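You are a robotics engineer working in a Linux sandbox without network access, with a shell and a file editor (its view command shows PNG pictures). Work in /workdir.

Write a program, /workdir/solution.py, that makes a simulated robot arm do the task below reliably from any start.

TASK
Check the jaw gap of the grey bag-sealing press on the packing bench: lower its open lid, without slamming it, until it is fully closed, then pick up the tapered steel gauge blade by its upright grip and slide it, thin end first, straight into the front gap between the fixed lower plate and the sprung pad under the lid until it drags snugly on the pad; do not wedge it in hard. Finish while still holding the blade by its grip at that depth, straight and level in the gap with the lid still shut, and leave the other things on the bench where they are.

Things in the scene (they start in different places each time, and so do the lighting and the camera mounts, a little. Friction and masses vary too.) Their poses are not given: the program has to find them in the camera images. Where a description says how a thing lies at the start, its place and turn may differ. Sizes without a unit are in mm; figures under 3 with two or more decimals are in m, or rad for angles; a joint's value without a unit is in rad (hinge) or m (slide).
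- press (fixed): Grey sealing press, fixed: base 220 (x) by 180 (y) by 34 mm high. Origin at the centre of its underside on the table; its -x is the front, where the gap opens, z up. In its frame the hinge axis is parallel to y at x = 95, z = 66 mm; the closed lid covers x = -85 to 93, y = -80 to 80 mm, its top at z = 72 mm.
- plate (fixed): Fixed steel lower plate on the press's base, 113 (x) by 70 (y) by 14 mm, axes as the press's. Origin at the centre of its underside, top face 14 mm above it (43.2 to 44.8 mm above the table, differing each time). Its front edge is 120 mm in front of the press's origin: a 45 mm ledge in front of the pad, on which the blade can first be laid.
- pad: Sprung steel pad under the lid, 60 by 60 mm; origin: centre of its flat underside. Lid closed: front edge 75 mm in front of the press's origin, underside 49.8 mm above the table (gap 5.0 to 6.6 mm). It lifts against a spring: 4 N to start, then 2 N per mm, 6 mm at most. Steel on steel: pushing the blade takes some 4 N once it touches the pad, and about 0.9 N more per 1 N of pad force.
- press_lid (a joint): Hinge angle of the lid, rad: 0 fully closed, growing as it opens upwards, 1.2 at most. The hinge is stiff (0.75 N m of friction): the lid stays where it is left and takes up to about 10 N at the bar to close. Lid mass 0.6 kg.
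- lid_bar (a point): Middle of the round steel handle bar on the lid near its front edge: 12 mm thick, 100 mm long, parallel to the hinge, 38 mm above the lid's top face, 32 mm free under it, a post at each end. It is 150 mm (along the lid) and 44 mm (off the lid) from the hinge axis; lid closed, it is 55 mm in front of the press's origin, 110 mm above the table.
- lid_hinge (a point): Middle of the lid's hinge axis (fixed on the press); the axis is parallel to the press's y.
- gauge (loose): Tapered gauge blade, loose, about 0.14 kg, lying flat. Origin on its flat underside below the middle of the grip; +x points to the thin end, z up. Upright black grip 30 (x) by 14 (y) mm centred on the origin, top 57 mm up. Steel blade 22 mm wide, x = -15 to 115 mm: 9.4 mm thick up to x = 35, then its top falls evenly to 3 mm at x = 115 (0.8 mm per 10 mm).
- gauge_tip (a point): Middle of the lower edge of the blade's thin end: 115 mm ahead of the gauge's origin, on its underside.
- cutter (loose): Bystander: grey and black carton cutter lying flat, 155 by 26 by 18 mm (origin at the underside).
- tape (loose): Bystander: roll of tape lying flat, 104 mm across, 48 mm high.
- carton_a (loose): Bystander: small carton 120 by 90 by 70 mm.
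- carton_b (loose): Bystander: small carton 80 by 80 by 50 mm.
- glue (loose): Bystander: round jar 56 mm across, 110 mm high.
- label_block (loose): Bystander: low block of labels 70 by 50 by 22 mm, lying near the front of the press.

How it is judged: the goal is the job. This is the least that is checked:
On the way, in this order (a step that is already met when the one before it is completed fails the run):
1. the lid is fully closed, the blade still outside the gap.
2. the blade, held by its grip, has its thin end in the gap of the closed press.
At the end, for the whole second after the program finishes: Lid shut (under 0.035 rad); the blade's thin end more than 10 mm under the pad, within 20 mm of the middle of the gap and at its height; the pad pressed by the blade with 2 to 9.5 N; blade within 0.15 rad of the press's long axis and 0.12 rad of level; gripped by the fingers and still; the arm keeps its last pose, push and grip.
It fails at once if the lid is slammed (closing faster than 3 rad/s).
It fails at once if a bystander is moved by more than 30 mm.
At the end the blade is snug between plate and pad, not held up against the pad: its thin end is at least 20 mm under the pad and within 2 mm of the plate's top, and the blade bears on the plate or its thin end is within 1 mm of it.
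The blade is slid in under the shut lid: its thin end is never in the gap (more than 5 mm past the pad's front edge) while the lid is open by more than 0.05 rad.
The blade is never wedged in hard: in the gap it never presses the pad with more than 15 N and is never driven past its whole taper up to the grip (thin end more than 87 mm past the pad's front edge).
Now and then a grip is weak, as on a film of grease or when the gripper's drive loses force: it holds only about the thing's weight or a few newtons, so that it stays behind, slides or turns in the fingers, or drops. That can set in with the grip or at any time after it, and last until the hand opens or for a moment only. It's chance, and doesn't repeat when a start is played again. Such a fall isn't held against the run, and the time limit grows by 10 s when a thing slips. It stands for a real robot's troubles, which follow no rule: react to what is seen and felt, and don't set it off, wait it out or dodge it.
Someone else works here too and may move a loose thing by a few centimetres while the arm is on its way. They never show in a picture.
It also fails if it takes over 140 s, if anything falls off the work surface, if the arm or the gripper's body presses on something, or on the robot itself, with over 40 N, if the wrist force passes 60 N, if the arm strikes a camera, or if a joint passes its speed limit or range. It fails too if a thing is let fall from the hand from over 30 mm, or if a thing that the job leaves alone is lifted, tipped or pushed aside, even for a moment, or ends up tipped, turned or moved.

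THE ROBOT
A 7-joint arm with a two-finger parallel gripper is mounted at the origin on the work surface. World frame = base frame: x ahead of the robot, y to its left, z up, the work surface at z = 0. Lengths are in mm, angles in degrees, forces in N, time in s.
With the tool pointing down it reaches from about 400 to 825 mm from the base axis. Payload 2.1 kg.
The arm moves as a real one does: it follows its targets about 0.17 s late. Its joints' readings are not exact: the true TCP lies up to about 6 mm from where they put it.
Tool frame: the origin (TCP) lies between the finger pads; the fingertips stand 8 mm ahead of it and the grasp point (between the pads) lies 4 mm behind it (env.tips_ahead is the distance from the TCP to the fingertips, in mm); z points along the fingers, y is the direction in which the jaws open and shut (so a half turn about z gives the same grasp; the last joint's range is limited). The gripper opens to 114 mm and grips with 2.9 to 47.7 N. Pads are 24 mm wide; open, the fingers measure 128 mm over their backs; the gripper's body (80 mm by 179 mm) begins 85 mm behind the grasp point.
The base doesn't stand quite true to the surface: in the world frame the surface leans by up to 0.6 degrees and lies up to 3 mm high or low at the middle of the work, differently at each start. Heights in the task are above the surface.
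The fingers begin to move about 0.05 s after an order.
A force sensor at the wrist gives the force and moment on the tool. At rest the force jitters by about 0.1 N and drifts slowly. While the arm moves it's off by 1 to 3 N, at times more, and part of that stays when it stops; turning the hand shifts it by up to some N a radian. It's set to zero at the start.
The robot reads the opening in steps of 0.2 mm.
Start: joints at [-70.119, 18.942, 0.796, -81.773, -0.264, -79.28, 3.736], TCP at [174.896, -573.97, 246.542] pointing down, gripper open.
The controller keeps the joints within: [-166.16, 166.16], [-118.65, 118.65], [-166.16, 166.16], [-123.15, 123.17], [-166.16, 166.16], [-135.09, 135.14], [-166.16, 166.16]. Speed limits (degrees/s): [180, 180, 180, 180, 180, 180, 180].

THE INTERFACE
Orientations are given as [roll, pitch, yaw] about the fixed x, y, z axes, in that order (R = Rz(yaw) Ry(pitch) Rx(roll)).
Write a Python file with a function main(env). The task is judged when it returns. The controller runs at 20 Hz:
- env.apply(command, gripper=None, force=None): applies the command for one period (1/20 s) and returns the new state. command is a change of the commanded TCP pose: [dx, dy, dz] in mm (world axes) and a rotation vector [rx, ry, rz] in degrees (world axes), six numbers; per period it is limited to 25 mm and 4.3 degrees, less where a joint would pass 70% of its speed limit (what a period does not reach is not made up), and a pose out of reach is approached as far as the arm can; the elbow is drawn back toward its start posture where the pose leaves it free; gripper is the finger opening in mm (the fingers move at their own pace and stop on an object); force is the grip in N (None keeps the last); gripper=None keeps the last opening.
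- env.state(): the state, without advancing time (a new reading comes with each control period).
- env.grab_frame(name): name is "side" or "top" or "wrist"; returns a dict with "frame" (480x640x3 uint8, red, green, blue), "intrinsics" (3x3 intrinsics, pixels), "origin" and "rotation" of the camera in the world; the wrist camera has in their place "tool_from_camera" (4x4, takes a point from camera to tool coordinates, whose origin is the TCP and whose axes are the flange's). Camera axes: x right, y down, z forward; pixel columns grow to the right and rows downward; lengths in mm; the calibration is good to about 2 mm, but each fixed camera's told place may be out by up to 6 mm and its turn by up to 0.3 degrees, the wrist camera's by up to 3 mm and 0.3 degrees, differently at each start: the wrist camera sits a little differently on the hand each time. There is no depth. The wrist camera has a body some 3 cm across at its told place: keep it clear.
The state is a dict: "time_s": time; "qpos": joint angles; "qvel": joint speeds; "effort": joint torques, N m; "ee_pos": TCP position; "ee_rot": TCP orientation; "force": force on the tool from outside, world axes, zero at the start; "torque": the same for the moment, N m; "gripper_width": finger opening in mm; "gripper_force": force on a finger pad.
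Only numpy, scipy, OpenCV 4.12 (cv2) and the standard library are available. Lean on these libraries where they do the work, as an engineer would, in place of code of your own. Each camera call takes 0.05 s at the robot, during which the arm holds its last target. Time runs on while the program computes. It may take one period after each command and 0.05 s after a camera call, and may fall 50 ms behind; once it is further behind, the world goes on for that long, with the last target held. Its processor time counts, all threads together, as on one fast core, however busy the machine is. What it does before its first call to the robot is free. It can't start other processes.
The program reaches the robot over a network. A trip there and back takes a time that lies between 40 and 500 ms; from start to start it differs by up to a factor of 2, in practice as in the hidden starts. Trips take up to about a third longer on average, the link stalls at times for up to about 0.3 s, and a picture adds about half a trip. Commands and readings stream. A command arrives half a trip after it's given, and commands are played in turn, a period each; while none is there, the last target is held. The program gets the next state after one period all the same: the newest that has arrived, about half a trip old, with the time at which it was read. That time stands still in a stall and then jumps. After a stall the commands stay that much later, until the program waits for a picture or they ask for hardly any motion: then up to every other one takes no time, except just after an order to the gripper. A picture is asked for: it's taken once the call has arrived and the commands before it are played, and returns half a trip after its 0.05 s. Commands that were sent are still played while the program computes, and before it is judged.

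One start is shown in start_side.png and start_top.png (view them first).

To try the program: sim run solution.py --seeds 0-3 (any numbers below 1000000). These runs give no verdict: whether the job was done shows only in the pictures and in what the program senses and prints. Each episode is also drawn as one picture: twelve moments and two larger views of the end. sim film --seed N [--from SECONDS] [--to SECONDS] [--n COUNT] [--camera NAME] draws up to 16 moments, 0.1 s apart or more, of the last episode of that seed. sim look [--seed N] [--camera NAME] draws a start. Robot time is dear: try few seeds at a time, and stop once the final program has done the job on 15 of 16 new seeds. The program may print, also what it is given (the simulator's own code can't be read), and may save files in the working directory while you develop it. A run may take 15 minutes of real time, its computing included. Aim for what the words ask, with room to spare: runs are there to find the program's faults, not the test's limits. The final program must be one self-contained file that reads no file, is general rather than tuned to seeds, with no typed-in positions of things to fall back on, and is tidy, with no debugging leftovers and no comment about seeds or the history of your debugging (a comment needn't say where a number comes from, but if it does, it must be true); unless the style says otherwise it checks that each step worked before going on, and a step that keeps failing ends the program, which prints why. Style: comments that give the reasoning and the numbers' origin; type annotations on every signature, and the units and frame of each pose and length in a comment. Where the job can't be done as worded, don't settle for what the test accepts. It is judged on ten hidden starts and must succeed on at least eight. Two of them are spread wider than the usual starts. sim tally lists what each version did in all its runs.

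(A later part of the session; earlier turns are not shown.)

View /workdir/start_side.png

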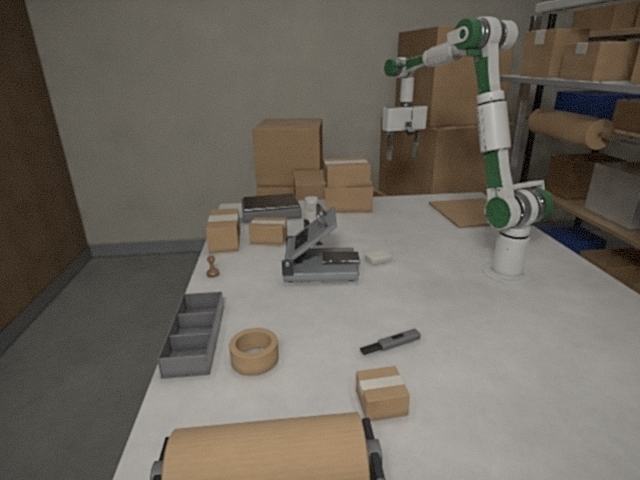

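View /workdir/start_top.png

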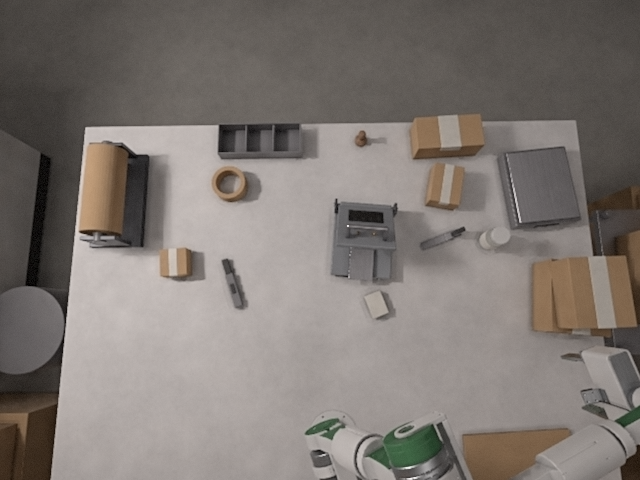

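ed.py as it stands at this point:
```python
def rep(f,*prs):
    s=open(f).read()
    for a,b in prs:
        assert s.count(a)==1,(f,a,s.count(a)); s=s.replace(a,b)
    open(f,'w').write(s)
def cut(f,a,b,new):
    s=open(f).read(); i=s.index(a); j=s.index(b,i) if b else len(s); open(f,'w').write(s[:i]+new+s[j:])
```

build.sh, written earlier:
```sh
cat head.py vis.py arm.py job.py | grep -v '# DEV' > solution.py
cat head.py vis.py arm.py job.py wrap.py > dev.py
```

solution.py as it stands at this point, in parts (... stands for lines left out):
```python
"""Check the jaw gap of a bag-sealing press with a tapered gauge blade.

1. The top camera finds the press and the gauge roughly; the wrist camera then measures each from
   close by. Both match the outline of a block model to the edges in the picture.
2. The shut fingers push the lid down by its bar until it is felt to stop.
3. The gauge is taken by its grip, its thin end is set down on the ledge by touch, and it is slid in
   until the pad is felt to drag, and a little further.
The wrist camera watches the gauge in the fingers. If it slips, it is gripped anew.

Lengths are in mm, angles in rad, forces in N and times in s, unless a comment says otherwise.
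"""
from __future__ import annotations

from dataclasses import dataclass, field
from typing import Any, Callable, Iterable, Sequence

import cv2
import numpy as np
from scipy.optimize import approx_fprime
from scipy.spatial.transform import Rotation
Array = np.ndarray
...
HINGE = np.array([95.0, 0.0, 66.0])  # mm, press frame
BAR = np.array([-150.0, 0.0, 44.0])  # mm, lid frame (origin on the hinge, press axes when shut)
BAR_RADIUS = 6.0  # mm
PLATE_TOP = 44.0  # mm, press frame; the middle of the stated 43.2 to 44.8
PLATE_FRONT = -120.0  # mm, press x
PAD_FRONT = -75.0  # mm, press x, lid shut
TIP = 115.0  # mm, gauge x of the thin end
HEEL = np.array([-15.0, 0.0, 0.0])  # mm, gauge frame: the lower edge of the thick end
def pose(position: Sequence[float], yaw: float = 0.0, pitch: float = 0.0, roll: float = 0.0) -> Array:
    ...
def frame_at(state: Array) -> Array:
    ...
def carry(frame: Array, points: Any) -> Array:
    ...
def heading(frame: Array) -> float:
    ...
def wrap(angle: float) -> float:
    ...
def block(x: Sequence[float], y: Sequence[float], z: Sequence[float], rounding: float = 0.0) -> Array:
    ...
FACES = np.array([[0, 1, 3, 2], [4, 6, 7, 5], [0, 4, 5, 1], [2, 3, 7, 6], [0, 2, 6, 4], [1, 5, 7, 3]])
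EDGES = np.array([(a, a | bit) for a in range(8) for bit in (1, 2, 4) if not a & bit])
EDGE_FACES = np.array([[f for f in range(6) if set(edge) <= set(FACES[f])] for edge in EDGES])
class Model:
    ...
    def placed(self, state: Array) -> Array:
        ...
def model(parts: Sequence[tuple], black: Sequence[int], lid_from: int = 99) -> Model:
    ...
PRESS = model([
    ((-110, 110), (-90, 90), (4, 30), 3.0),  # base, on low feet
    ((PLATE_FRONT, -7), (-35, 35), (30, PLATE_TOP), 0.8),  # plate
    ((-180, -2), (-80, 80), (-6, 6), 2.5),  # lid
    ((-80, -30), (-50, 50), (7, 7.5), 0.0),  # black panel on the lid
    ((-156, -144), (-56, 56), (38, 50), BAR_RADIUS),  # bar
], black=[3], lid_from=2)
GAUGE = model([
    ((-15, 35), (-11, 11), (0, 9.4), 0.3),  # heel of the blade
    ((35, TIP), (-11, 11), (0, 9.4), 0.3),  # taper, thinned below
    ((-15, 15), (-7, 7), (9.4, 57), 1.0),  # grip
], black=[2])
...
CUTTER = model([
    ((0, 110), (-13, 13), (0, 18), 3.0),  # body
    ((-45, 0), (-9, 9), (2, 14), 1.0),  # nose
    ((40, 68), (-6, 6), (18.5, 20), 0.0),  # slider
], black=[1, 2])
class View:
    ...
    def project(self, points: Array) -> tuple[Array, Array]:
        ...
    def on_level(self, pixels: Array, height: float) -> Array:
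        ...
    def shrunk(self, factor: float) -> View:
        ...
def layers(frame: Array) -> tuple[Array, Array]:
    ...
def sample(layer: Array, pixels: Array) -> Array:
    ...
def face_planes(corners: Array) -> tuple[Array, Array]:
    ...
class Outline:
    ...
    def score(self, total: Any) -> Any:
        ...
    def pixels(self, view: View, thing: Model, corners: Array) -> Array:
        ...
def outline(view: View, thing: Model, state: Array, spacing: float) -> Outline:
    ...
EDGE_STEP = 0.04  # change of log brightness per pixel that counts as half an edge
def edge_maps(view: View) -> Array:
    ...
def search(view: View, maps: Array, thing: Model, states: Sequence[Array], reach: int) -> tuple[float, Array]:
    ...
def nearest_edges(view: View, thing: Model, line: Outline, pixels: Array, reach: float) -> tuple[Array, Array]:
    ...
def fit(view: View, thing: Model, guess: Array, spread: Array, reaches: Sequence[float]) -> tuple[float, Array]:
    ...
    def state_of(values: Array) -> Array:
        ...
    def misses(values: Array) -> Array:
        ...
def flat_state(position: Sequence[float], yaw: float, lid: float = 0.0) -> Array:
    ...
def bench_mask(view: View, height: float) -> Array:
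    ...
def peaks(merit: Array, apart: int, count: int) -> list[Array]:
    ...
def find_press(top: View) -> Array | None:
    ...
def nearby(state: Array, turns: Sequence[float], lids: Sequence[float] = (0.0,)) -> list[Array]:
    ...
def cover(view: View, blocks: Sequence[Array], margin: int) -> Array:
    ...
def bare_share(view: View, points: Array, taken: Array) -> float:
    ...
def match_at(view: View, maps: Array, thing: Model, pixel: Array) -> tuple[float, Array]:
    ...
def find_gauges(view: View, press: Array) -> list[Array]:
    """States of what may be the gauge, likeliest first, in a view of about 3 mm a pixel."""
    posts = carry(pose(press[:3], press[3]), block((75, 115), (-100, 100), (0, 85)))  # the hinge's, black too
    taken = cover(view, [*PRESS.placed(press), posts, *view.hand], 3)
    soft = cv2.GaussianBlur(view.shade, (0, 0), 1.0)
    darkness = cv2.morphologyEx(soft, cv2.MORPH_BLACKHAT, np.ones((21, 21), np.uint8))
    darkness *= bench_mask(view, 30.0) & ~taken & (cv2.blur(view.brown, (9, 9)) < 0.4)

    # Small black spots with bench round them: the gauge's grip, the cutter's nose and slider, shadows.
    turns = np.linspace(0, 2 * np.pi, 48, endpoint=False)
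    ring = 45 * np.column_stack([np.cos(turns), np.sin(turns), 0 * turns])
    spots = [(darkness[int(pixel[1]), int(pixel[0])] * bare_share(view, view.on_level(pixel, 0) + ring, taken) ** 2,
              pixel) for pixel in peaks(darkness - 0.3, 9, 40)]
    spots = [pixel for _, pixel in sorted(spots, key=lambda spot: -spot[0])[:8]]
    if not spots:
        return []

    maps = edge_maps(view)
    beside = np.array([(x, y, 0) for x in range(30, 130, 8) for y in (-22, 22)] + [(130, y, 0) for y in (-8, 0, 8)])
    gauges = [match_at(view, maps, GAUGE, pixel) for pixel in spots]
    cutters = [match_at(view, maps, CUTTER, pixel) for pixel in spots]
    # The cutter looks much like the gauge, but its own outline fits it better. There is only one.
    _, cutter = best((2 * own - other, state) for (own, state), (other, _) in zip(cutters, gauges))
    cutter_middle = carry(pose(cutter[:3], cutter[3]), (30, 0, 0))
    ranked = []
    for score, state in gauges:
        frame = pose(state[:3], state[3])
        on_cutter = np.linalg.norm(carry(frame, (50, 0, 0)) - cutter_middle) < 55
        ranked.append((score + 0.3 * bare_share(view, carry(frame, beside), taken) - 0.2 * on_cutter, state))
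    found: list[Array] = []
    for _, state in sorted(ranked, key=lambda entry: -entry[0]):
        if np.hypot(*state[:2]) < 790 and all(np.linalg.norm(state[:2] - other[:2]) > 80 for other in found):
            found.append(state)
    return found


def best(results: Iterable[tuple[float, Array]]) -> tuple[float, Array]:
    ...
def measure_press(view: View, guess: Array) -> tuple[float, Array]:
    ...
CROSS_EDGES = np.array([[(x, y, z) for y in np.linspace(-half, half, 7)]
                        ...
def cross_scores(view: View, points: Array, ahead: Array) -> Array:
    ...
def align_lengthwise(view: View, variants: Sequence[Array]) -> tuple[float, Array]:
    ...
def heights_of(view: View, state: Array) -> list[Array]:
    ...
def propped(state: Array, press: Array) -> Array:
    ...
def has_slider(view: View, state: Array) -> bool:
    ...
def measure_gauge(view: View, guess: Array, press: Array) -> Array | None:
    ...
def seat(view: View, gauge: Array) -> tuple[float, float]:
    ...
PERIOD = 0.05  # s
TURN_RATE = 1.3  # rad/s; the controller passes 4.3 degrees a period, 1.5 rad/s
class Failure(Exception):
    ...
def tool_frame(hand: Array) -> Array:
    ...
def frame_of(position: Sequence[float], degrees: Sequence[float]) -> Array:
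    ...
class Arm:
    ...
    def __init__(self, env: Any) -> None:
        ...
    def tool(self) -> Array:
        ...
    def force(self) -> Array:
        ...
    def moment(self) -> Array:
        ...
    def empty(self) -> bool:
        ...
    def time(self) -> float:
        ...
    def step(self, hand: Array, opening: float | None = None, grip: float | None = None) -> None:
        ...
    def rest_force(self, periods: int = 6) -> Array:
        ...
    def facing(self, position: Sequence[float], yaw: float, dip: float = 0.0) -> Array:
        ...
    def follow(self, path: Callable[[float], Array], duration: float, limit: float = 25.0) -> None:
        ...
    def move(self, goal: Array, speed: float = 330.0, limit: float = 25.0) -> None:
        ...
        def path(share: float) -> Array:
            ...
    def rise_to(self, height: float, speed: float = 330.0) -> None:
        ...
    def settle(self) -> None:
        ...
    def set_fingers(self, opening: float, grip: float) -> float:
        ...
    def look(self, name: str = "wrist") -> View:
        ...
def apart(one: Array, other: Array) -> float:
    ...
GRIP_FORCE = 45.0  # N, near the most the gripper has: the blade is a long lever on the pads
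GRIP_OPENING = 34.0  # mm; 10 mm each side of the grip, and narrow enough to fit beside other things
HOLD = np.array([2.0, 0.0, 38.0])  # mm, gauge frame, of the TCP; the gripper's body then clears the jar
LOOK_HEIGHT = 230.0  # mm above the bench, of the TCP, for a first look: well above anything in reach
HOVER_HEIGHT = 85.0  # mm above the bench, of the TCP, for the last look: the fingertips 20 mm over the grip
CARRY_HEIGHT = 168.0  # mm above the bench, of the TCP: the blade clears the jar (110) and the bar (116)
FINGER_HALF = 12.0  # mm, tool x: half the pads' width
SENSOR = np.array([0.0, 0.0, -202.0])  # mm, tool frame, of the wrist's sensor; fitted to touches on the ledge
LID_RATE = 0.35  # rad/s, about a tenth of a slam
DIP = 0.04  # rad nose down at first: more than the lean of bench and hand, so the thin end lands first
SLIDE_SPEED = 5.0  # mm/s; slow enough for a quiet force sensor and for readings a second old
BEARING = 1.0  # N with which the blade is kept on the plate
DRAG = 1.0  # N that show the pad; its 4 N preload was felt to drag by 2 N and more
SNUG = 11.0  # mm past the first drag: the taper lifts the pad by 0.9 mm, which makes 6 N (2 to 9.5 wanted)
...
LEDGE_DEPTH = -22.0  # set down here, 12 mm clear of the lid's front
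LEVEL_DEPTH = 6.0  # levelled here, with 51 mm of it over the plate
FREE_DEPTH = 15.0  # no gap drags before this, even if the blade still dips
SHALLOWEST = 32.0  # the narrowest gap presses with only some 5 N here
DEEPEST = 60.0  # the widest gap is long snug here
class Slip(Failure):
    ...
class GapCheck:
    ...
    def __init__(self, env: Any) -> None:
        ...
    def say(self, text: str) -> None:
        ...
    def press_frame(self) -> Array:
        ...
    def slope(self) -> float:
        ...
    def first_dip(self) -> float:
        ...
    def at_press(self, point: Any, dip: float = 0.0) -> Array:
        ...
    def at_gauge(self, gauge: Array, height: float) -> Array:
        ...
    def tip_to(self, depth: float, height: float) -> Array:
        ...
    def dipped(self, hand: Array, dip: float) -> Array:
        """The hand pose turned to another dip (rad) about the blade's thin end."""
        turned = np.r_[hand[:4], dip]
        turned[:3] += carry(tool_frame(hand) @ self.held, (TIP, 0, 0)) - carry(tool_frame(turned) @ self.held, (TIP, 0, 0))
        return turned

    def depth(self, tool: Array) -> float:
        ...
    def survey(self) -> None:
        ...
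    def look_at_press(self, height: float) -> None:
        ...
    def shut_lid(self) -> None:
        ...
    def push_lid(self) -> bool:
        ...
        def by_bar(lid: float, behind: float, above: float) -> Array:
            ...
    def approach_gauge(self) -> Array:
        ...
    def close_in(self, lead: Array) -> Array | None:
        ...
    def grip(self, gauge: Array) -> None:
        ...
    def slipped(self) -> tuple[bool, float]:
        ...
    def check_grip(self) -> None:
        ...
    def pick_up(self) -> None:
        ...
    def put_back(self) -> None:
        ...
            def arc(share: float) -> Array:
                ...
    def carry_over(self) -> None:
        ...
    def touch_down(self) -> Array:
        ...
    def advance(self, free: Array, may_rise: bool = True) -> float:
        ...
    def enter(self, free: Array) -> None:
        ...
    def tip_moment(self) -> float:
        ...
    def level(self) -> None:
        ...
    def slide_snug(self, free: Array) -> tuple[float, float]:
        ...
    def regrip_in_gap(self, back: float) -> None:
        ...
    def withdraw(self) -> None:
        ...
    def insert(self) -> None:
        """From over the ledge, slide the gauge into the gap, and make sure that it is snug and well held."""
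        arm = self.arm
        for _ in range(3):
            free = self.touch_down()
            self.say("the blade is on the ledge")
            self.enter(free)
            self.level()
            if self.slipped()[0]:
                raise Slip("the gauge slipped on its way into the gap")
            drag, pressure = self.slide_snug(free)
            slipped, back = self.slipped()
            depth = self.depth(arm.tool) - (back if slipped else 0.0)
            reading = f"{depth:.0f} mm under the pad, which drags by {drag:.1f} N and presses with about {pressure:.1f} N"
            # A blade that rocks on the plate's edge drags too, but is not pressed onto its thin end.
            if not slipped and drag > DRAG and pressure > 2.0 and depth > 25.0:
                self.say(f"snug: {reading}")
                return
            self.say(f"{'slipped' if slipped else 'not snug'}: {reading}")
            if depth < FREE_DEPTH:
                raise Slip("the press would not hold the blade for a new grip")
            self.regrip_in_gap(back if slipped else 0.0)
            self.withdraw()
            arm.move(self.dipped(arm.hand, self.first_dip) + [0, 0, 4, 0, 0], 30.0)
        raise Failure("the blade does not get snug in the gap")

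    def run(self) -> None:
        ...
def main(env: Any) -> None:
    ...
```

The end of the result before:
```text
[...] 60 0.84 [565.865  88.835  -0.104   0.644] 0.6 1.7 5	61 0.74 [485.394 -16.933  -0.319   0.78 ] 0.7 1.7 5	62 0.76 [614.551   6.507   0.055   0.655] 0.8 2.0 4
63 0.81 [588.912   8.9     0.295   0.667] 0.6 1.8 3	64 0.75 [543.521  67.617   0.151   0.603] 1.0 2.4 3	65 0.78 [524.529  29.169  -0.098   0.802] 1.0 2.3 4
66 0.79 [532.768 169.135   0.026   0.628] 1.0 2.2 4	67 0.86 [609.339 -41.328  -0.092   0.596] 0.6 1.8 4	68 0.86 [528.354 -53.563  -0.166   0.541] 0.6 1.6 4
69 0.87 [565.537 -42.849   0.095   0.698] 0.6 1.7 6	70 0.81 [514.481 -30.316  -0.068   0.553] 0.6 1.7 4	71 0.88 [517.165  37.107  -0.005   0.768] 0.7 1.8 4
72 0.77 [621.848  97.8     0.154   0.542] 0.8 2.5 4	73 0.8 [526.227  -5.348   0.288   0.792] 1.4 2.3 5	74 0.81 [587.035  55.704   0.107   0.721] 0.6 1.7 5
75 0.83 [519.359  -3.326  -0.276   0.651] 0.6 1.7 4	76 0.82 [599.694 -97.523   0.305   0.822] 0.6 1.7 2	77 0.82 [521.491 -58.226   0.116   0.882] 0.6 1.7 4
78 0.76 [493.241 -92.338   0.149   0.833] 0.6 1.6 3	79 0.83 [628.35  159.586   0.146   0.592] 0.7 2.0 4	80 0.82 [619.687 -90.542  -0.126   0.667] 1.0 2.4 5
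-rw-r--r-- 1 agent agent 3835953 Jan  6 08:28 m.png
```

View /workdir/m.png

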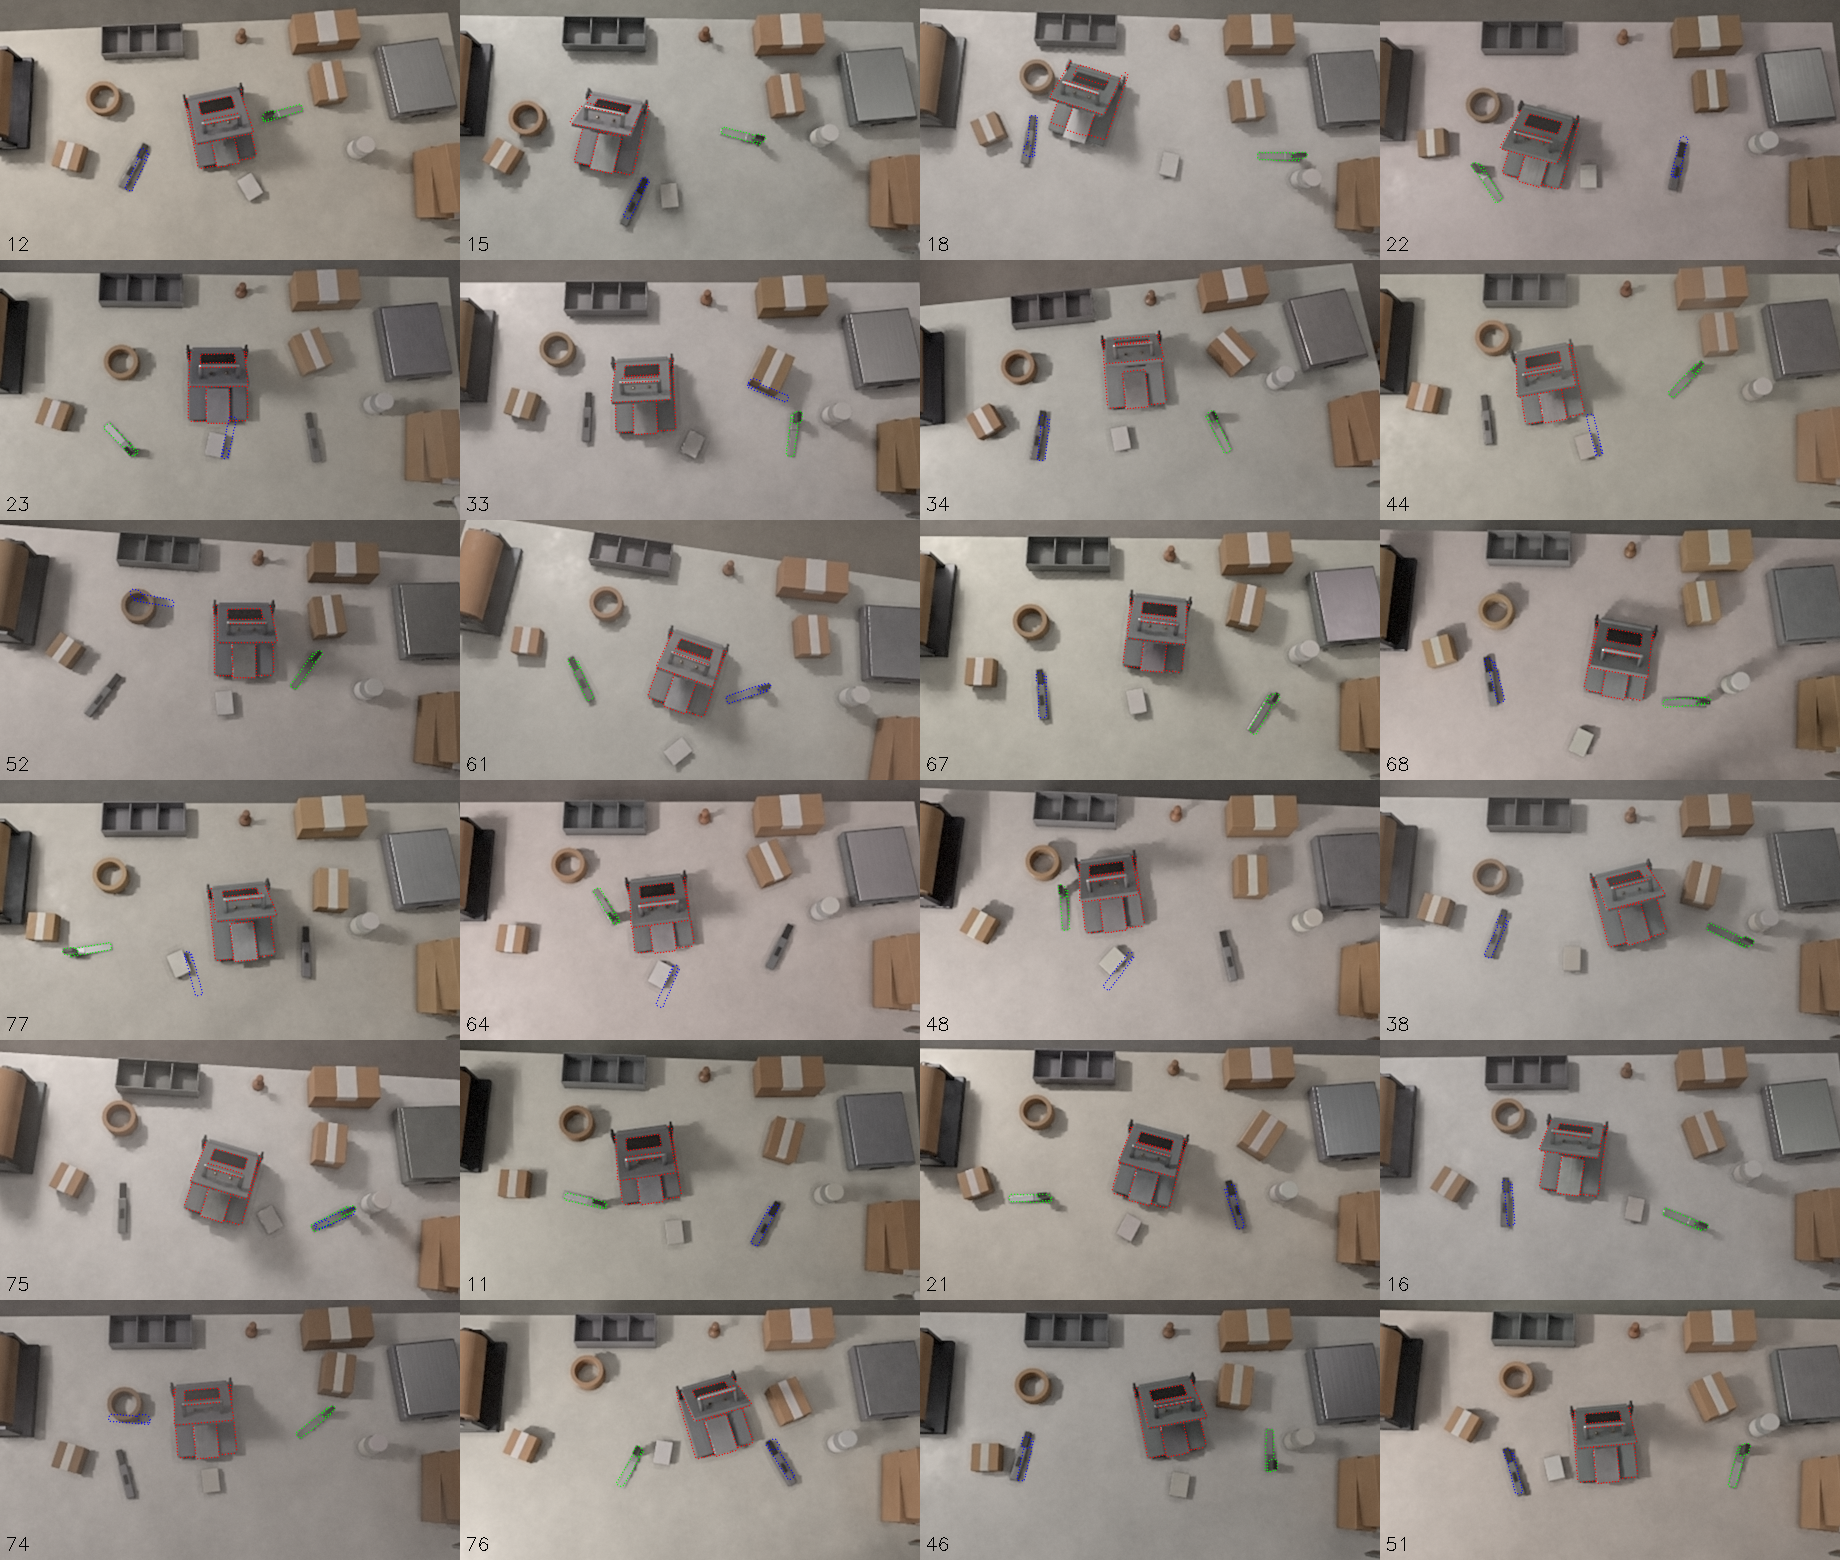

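```bash
cd /workdir && python - <<'E'
from ed import *
rep('head.py',('''3. The gauge is taken by its grip, its thin end is set down on the ledge by touch, and it is slid in
   until the pad is felt to drag, and a little further.''','''3. The gauge is taken by its grip. By touch, its thin end is set down on the ledge, the blade is levelled
   on the plate, and it is slid in until the pad is felt to drag, and a little further.'''),
('''Lengths are in mm, angles in rad, forces in N and times in s, unless a comment says otherwise.''',
'''Lengths are in mm, angles in rad, forces in N and times in s, unless a comment says otherwise.
A "pose" is a 4x4 matrix; a "state" is [x, y, z, yaw, pitch, roll, lid angle] of a thing in the world.'''))
rep('vis.py',('''        if np.hypot(*state[:2]) < 790 and all(np.linalg.norm(state[:2] - other[:2]) > 80 for other in found):
''','''        in_reach = np.hypot(*state[:2]) < 790  # mm; the hand has to get 20 mm further
        if in_reach and all(np.linalg.norm(state[:2] - other[:2]) > 80 for other in found):
'''))
rep('job.py',('''        turned = np.r_[hand[:4], dip]
        turned[:3] += carry(tool_frame(hand) @ self.held, (TIP, 0, 0)) - carry(tool_frame(turned) @ self.held, (TIP, 0, 0))
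''','''        turned, tip = np.r_[hand[:4], dip], carry(self.held, (TIP, 0, 0))
        turned[:3] += carry(tool_frame(hand), tip) - carry(tool_frame(turned), tip)
'''),('''            reading = f"{depth:.0f} mm under the pad, which drags by {drag:.1f} N and presses with about {pressure:.1f} N"
''','''            reading = f"{depth:.0f} mm under the pad, which drags by {drag:.1f} N and presses by some {pressure:.1f} N"
'''))
E
sh build.sh; awk 'length>120{print FILENAME": "FNR": "length}' solution.py; grep -n -i "dev\|seed\|debug" solution.py; python - <<'E'
import ast,re
src=open('/workdir/solution.py').read(); t=ast.parse(src)
for n in ast.walk(t):
    if isinstance(n,ast.FunctionDef):
        if n.returns is None or any(a.annotation is None and a.arg!='self' for a in n.args.args): print('anno',n.name)
        if not ast.get_docstring(n): print('nodoc',n.name)
names=[n.name for n in ast.walk(t) if isinstance(n,(ast.FunctionDef,ast.ClassDef))]+[x.id for n in t.body if isinstance(n,ast.Assign) for x in n.targets if isinstance(x,ast.Name)]+[a.name for n in t.body if isinstance(n,ast.ImportFrom) for a in n.names]
print([n for n in names if len(re.findall(r'\b'+n+r'\b',src))<2], len(src.splitlines()))
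E
cp solution.py final1.py; sim run solution.py --seeds 100-103
```

```text
nodoc state_of
nodoc misses
nodoc __init__
nodoc __init__
nodoc path
nodoc arc
['main', 'annotations'] 1174
seed 100: ran (72.79 s, 2.28 s of it while the program computed)
  peaks (forces smoothed over 0.04 s; joint_speed as a share of its limit): {'wrist_N': 16.68, 'joint_speed': 0.46}
  printed:
      8.2 s  press at [563.0, 73.0, -1.0] mm, lid at 0.737 rad
     22.4 s  press at [563.0, 73.0, 0.0] mm, lid at -0.001 rad
     36.3 s  holding the gauge
     51.5 s  the blade is on the ledge
     71.0 s  snug: 41 mm under the pad, which drags by 2.3 N and presses by some 5.3 N
seed 101: ran (76.09 s, 2.98 s of it while the program computed)
  peaks (forces smoothed over 0.04 s; joint_speed as a share of its limit): {'wrist_N': 17.05, 'joint_speed': 0.18}
  printed:
      8.8 s  press at [580.0, 12.0, -1.0] mm, lid at 0.828 rad
     24.2 s  press at [580.0, 13.0, 0.0] mm, lid at -0.031 rad
     38.5 s  holding the gauge
     54.1 s  the blade is on the ledge
     74.3 s  snug: 38 mm under the pad, which drags by 2.7 N and presses by some 4.7 N
seed 102: ran (73.99 s, 3.42 s of it while the program computed)
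  peaks (forces smoothed over 0.04 s; joint_speed as a share of its limit): {'wrist_N': 17.07, 'joint_speed': 0.21}; upsets: ['gauge was moved 26 mm at 26.5 s']
  printed:
     10.5 s  press at [603.0, 88.0, -8.0] mm, lid at 0.908 rad
     23.8 s  press at [606.0, 89.0, -3.0] mm, lid at -0.010 rad
     37.8 s  holding the gauge
     52.1 s  the blade is on the ledge
     72.2 s  snug: 37 mm under the pad, which drags by 2.6 N and presses by some 5.0 N
seed 103: ran (75.43 s, 2.31 s of it while the program computed)
  peaks (forces smoothed over 0.04 s; joint_speed as a share of its limit): {'wrist_N': 18.7, 'joint_speed': 0.46}; upsets: ['gauge was moved 18 mm at 23.8 s']
  printed:
      7.4 s  press at [513.0, 17.0, -4.0] mm, lid at 0.741 rad
     21.4 s  press at [513.0, 17.0, -2.0] mm, lid at -0.014 rad
     33.5 s  holding the gauge
     51.7 s  the blade is on the ledge
     73.8 s  snug: 49 mm under the pad, which drags by 2.6 N and presses by some 4.8 N
seed 100 drawn, picture: /workdir/pics/film_31_100.png
seed 101 drawn, picture: /workdir/pics/film_31_101.png
seed 102 drawn, picture: /workdir/pics/film_31_102.png
seed 103 drawn, picture: /workdir/pics/film_31_103.png
4 run
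```

View /workdir/pics/film_31_102.png

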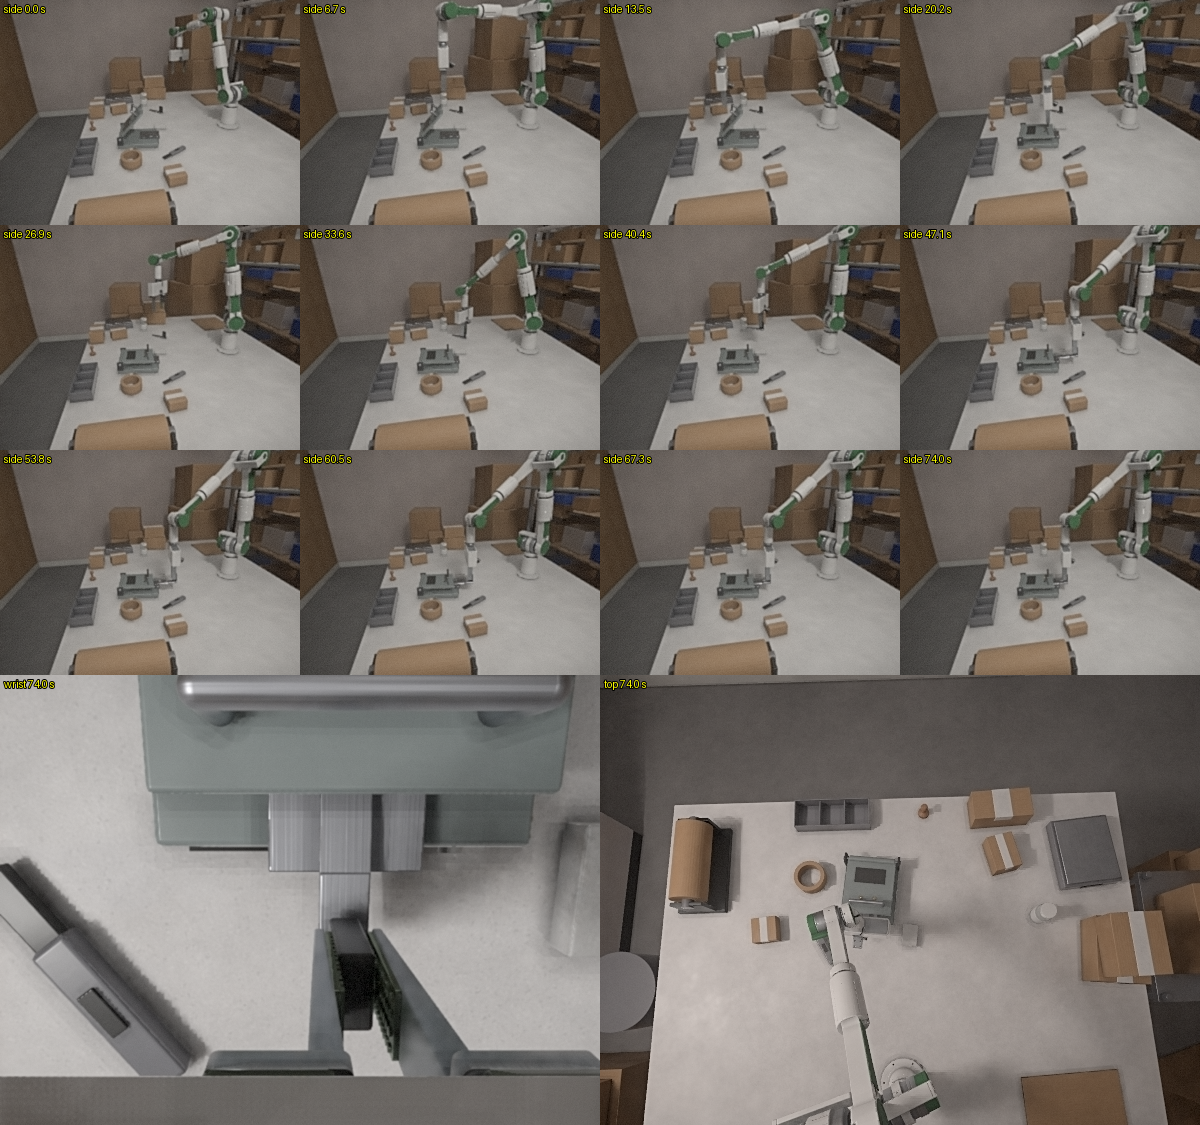

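```bash
cd /workdir && sim run solution.py --seeds 104-107
```

```text
seed 104: ran (70.9 s, 2.13 s of it while the program computed)
  peaks (forces smoothed over 0.04 s; joint_speed as a share of its limit): {'wrist_N': 16.59, 'joint_speed': 0.27}
  printed:
      8.8 s  press at [609.0, 85.0, -0.0] mm, lid at 0.721 rad
     23.0 s  press at [609.0, 85.0, 1.0] mm, lid at -0.009 rad
     34.9 s  holding the gauge
     48.7 s  the blade is on the ledge
     69.3 s  snug: 41 mm under the pad, which drags by 2.3 N and presses by some 5.9 N
seed 105: ran (95.77 s, 4.58 s of it while the program computed)
  peaks (forces smoothed over 0.04 s; joint_speed as a share of its limit): {'wrist_N': 16.78, 'joint_speed': 0.42}; upsets: ['gauge was moved 29 mm at 28.3 s']
  printed:
      9.1 s  press at [646.0, 63.0, 2.0] mm, lid at 0.709 rad
     23.3 s  press at [646.0, 64.0, 3.0] mm, lid at -0.035 rad
     41.5 s  looking for the gauge from above again
     59.8 s  holding the gauge
     75.1 s  the blade is on the ledge
     94.2 s  snug: 38 mm under the pad, which drags by 2.4 N and presses by some 5.2 N
seed 106: ran (75.23 s, 1.74 s of it while the program computed)
  peaks (forces smoothed over 0.04 s; joint_speed as a share of its limit): {'wrist_N': 15.98, 'joint_speed': 0.45}
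  printed:
      8.6 s  press at [607.0, 2.0, -0.0] mm, lid at 0.601 rad
     22.3 s  press at [608.0, 2.0, 2.0] mm, lid at -0.033 rad
     34.8 s  holding the gauge
     51.2 s  the blade is on the ledge
     73.7 s  snug: 47 mm under the pad, which drags by 2.5 N and presses by some 5.5 N
seed 107: ran (72.13 s, 2.65 s of it while the program computed)
  peaks (forces smoothed over 0.04 s; joint_speed as a share of its limit): {'wrist_N': 15.3, 'joint_speed': 0.23}
  printed:
      8.4 s  press at [588.0, 31.0, -2.0] mm, lid at 0.549 rad
     21.6 s  press at [588.0, 33.0, -1.0] mm, lid at -0.001 rad
     33.6 s  holding the gauge
     49.7 s  the blade is on the ledge
     70.5 s  snug: 45 mm under the pad, which drags by 2.4 N and presses by some 5.6 N
seed 104 drawn, picture: /workdir/pics/film_35_104.png
seed 105 drawn, picture: /workdir/pics/film_35_105.png
seed 106 drawn, picture: /workdir/pics/film_35_106.png
seed 107 drawn, picture: /workdir/pics/film_35_107.png
4 run
```

```bash
cd /workdir && sim film --seed 105 --from 26 --to 56 --n 16 --camera wrist
```

View /workdir/pics/film_35_105.png

```text
picture: /workdir/pics/part_1_105.png
```

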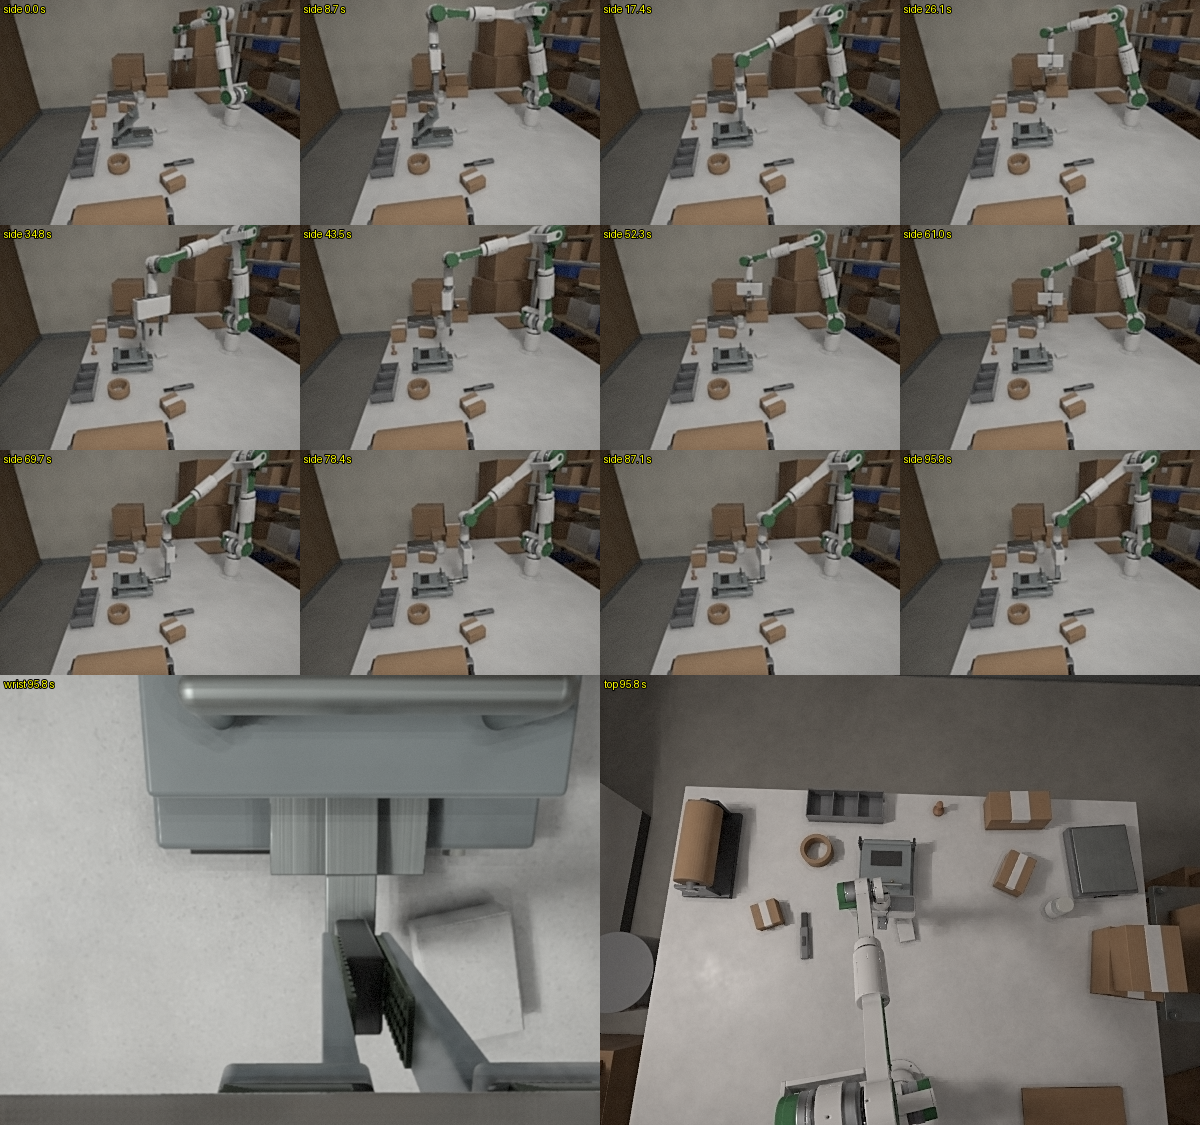

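View /workdir/pics/part_1_105.png

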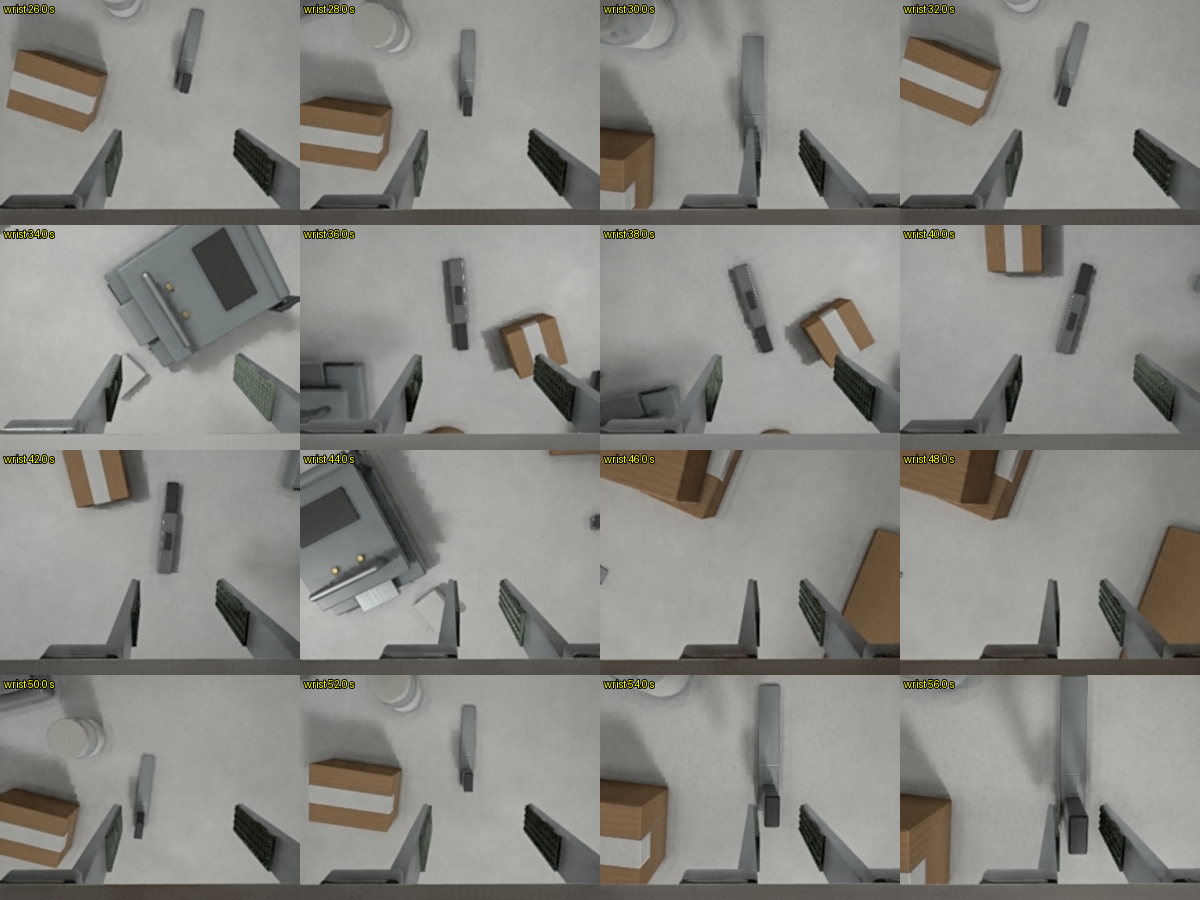

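```bash
cd /workdir && sim run solution.py --seeds 108-111
```

```text
seed 108: ran (73.93 s, 2.37 s of it while the program computed)
  peaks (forces smoothed over 0.04 s; joint_speed as a share of its limit): {'wrist_N': 15.15, 'joint_speed': 0.35}; upsets: ['gauge was moved 27 mm at 16.6 s']
  printed:
      7.8 s  press at [639.0, -77.0, 1.0] mm, lid at 0.640 rad
     20.9 s  press at [640.0, -77.0, 2.0] mm, lid at -0.006 rad
     34.6 s  holding the gauge
     50.6 s  the blade is on the ledge
     72.3 s  snug: 45 mm under the pad, which drags by 2.3 N and presses by some 5.4 N
seed 109: ran (74.82 s, 2.27 s of it while the program computed)
  peaks (forces smoothed over 0.04 s; joint_speed as a share of its limit): {'wrist_N': 17.46, 'joint_speed': 0.38}
  printed:
      7.9 s  press at [525.0, 95.0, 2.0] mm, lid at 0.679 rad
     22.2 s  press at [526.0, 96.0, 3.0] mm, lid at -0.009 rad
     34.6 s  holding the gauge
     51.4 s  the blade is on the ledge
     73.2 s  snug: 50 mm under the pad, which drags by 2.0 N and presses by some 4.2 N
seed 110: ran (76.04 s, 2.23 s of it while the program computed)
  peaks (forces smoothed over 0.04 s; joint_speed as a share of its limit): {'wrist_N': 15.28, 'joint_speed': 0.36}
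  printed:
      7.7 s  press at [606.0, 36.0, 2.0] mm, lid at 0.521 rad
     21.5 s  press at [606.0, 36.0, 3.0] mm, lid at -0.010 rad
     35.0 s  holding the gauge
     51.6 s  the blade is on the ledge
     74.4 s  snug: 52 mm under the pad, which drags by 2.4 N and presses by some 5.4 N
seed 111: ran (69.04 s, 2.81 s of it while the program computed)
  peaks (forces smoothed over 0.04 s; joint_speed as a share of its limit): {'wrist_N': 16.82, 'joint_speed': 0.34}
  printed:
      7.6 s  press at [554.0, -1.0, 2.0] mm, lid at 0.576 rad
     21.1 s  press at [554.0, -0.0, 3.0] mm, lid at -0.002 rad
     33.5 s  holding the gauge
     49.2 s  the blade is on the ledge
     67.5 s  snug: 37 mm under the pad, which drags by 3.0 N and presses by some 5.7 N
seed 108 drawn, picture: /workdir/pics/film_39_108.png
seed 109 drawn, picture: /workdir/pics/film_39_109.png
seed 110 drawn, picture: /workdir/pics/film_39_110.png
seed 111 drawn, picture: /workdir/pics/film_39_111.png
4 run
```

```bash
cd /workdir && sim run solution.py --seeds 112-115
```

```text
seed 112: ran (88.63 s, 2.81 s of it while the program computed)
  peaks (forces smoothed over 0.04 s; joint_speed as a share of its limit): {'wrist_N': 16.54, 'joint_speed': 0.56}
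  printed:
      8.8 s  press at [596.0, 102.0, -2.0] mm, lid at 0.594 rad
     23.3 s  press at [597.0, 102.0, -1.0] mm, lid at -0.005 rad
     36.5 s  the gauge slipped in the fingers; starting again with the gauge
     51.0 s  holding the gauge
     68.4 s  the blade is on the ledge
     86.9 s  snug: 34 mm under the pad, which drags by 3.0 N and presses by some 3.7 N
seed 113: ran (75.17 s, 2.65 s of it while the program computed)
  peaks (forces smoothed over 0.04 s; joint_speed as a share of its limit): {'wrist_N': 19.0, 'joint_speed': 0.43}
  printed:
      8.0 s  press at [508.0, 23.0, 2.0] mm, lid at 0.510 rad
     21.5 s  press at [508.0, 23.0, 3.0] mm, lid at -0.034 rad
     33.5 s  holding the gauge
     51.5 s  the blade is on the ledge
     73.5 s  snug: 46 mm under the pad, which drags by 2.2 N and presses by some 5.0 N
seed 114: ran (76.67 s, 2.77 s of it while the program computed)
  peaks (forces smoothed over 0.04 s; joint_speed as a share of its limit): {'wrist_N': 18.17, 'joint_speed': 0.29}
  printed:
      8.7 s  press at [634.0, -95.0, -3.0] mm, lid at 0.804 rad
     23.5 s  press at [634.0, -95.0, -1.0] mm, lid at -0.016 rad
     37.6 s  holding the gauge
     52.7 s  the blade is on the ledge
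     74.9 s  snug: 47 mm under the pad, which drags by 2.2 N and presses by some 3.9 N
seed 115: ran (69.28 s, 2.7 s of it while the program computed)
  peaks (forces smoothed over 0.04 s; joint_speed as a share of its limit): {'wrist_N': 16.13, 'joint_speed': 0.33}
  printed:
      7.6 s  press at [550.0, -82.0, -5.0] mm, lid at 0.569 rad
     19.7 s  press at [550.0, -80.0, -3.0] mm, lid at -0.007 rad
     32.2 s  holding the gauge
     46.5 s  the blade is on the ledge
     67.6 s  snug: 43 mm under the pad, which drags by 2.5 N and presses by some 4.3 N
seed 112 drawn, picture: /workdir/pics/film_43_112.png
seed 113 drawn, picture: /workdir/pics/film_43_113.png
seed 114 drawn, picture: /workdir/pics/film_43_114.png
seed 115 drawn, picture: /workdir/pics/film_43_115.png
4 run
```

```bash
cd /workdir && python - <<'E'
import cv2,glob,numpy as np
ims=[]
for s in range(100,116):
    im=cv2.imread(glob.glob(f'pics/film_*_{s}.png')[0])[675:1075,60:560].copy()
    im=cv2.resize(im,None,fx=.9,fy=.9);cv2.putText(im,str(s),(5,350),0,.8,(0,0,255),2);ims.append(im)
cv2.imwrite('m.png',np.vstack([np.hstack(ims[i:i+4]) for i in range(0,16,4)]))
E
cmp solution.py final1.py; sim tally | tail -5
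```

View /workdir/m.png

```text
version 13, f2.py: 1 runs, on seeds 6; peak wrist force 54 N, highest fall 11 mm, largest shift of a thing to be left alone 0 mm
version 14, f3.py: 1 runs, on seeds 5; peak wrist force 16 N, highest fall 87 mm, largest shift of a thing to be left alone 0 mm
version 15, f2.py: 1 runs, on seeds 6; peak wrist force 16 N, highest fall 14 mm, largest shift of a thing to be left alone 0 mm
version 16, f3.py: 1 runs, on seeds 5; peak wrist force 16 N, highest fall 29 mm, largest shift of a thing to be left alone 0 mm
version 17, solution.py as it stands: 16 runs, on seeds 100-115; peak wrist force 19 N, highest fall 0 mm, largest shift of a thing to be left alone 0 mm
```

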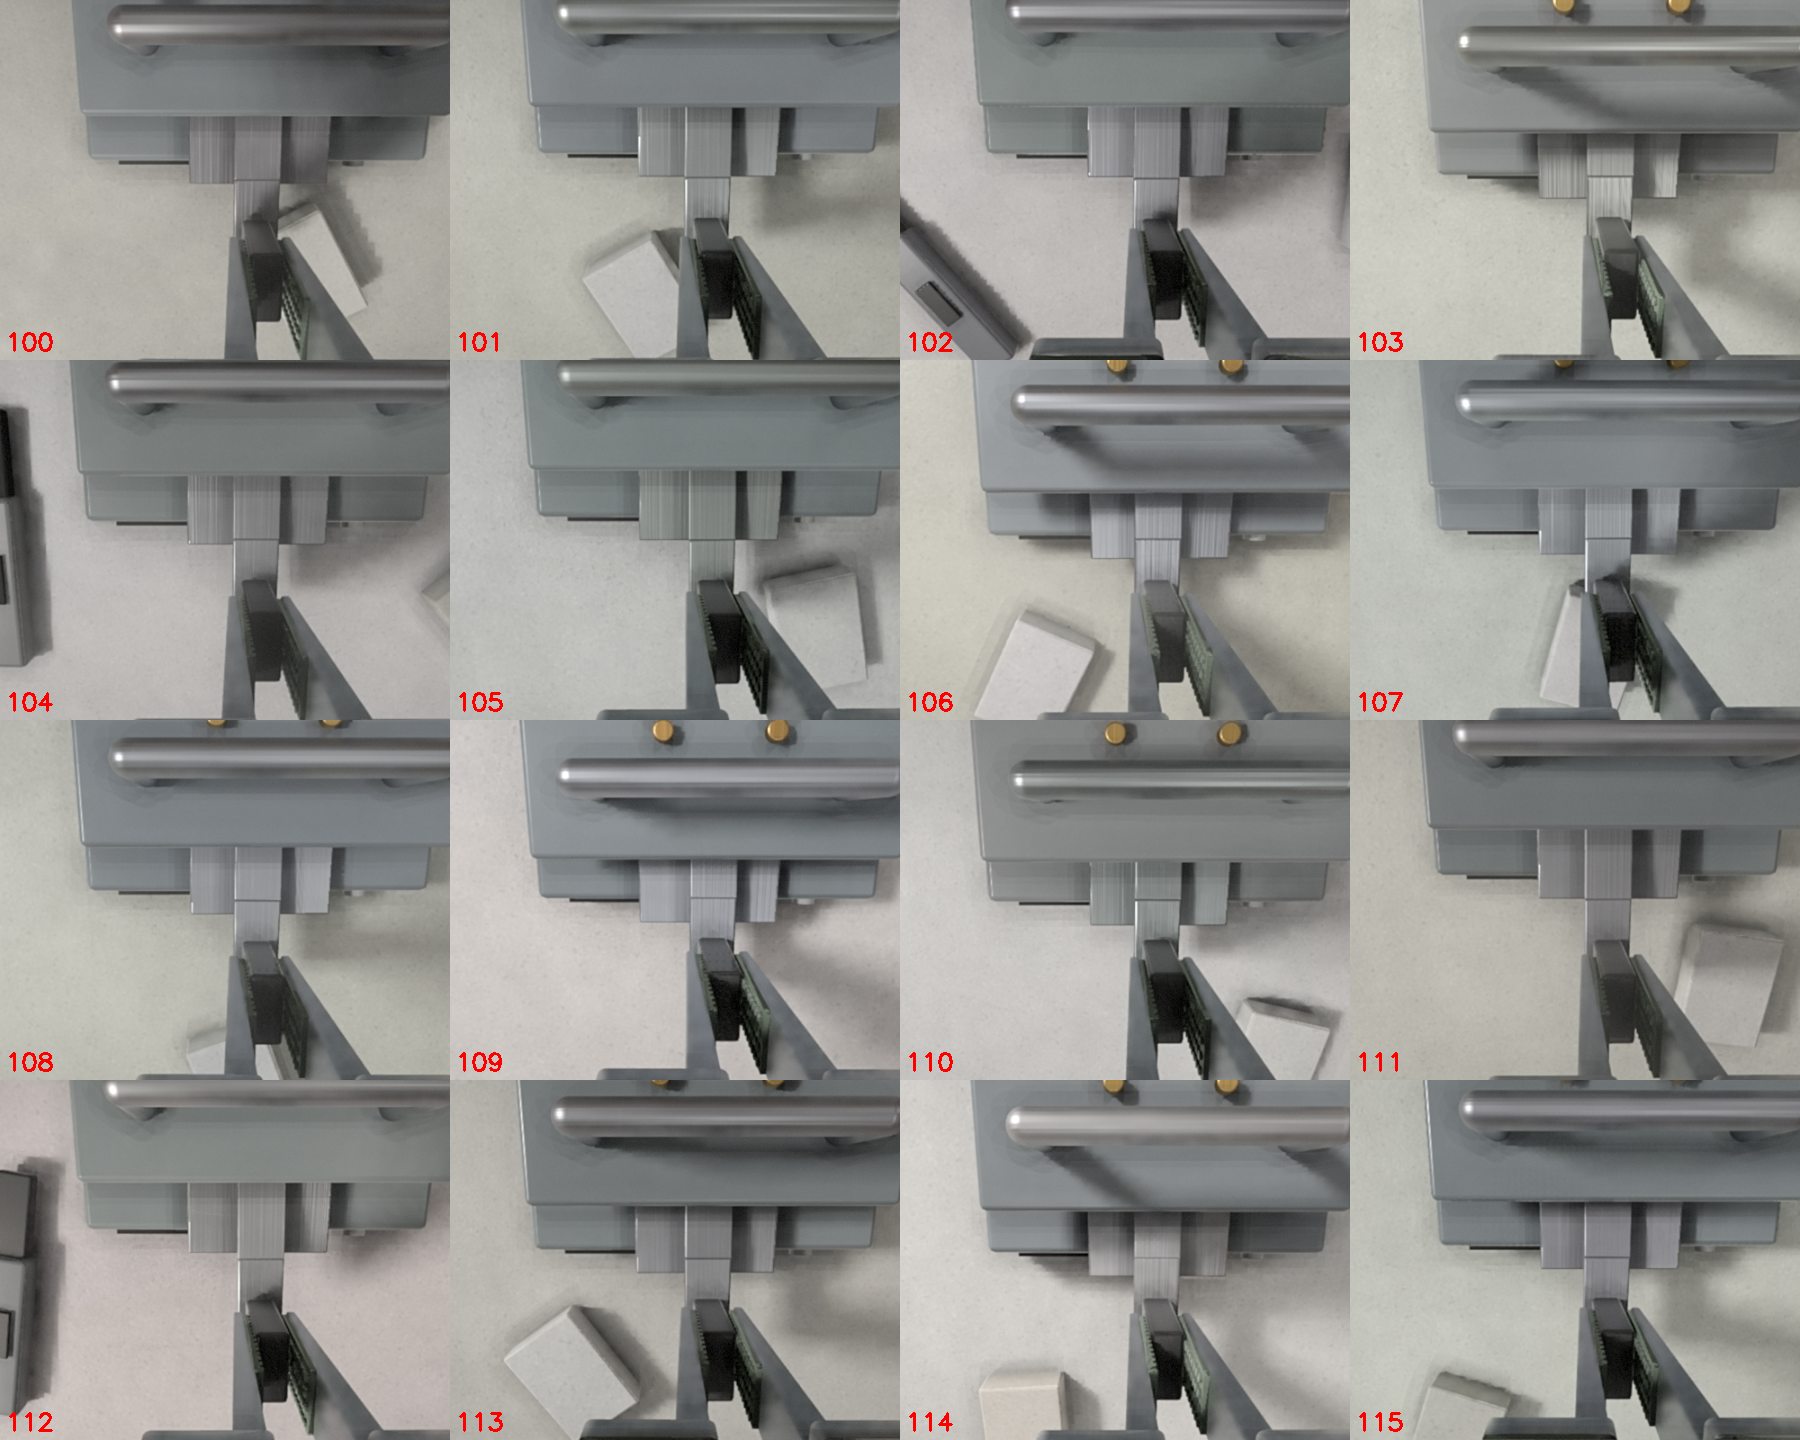

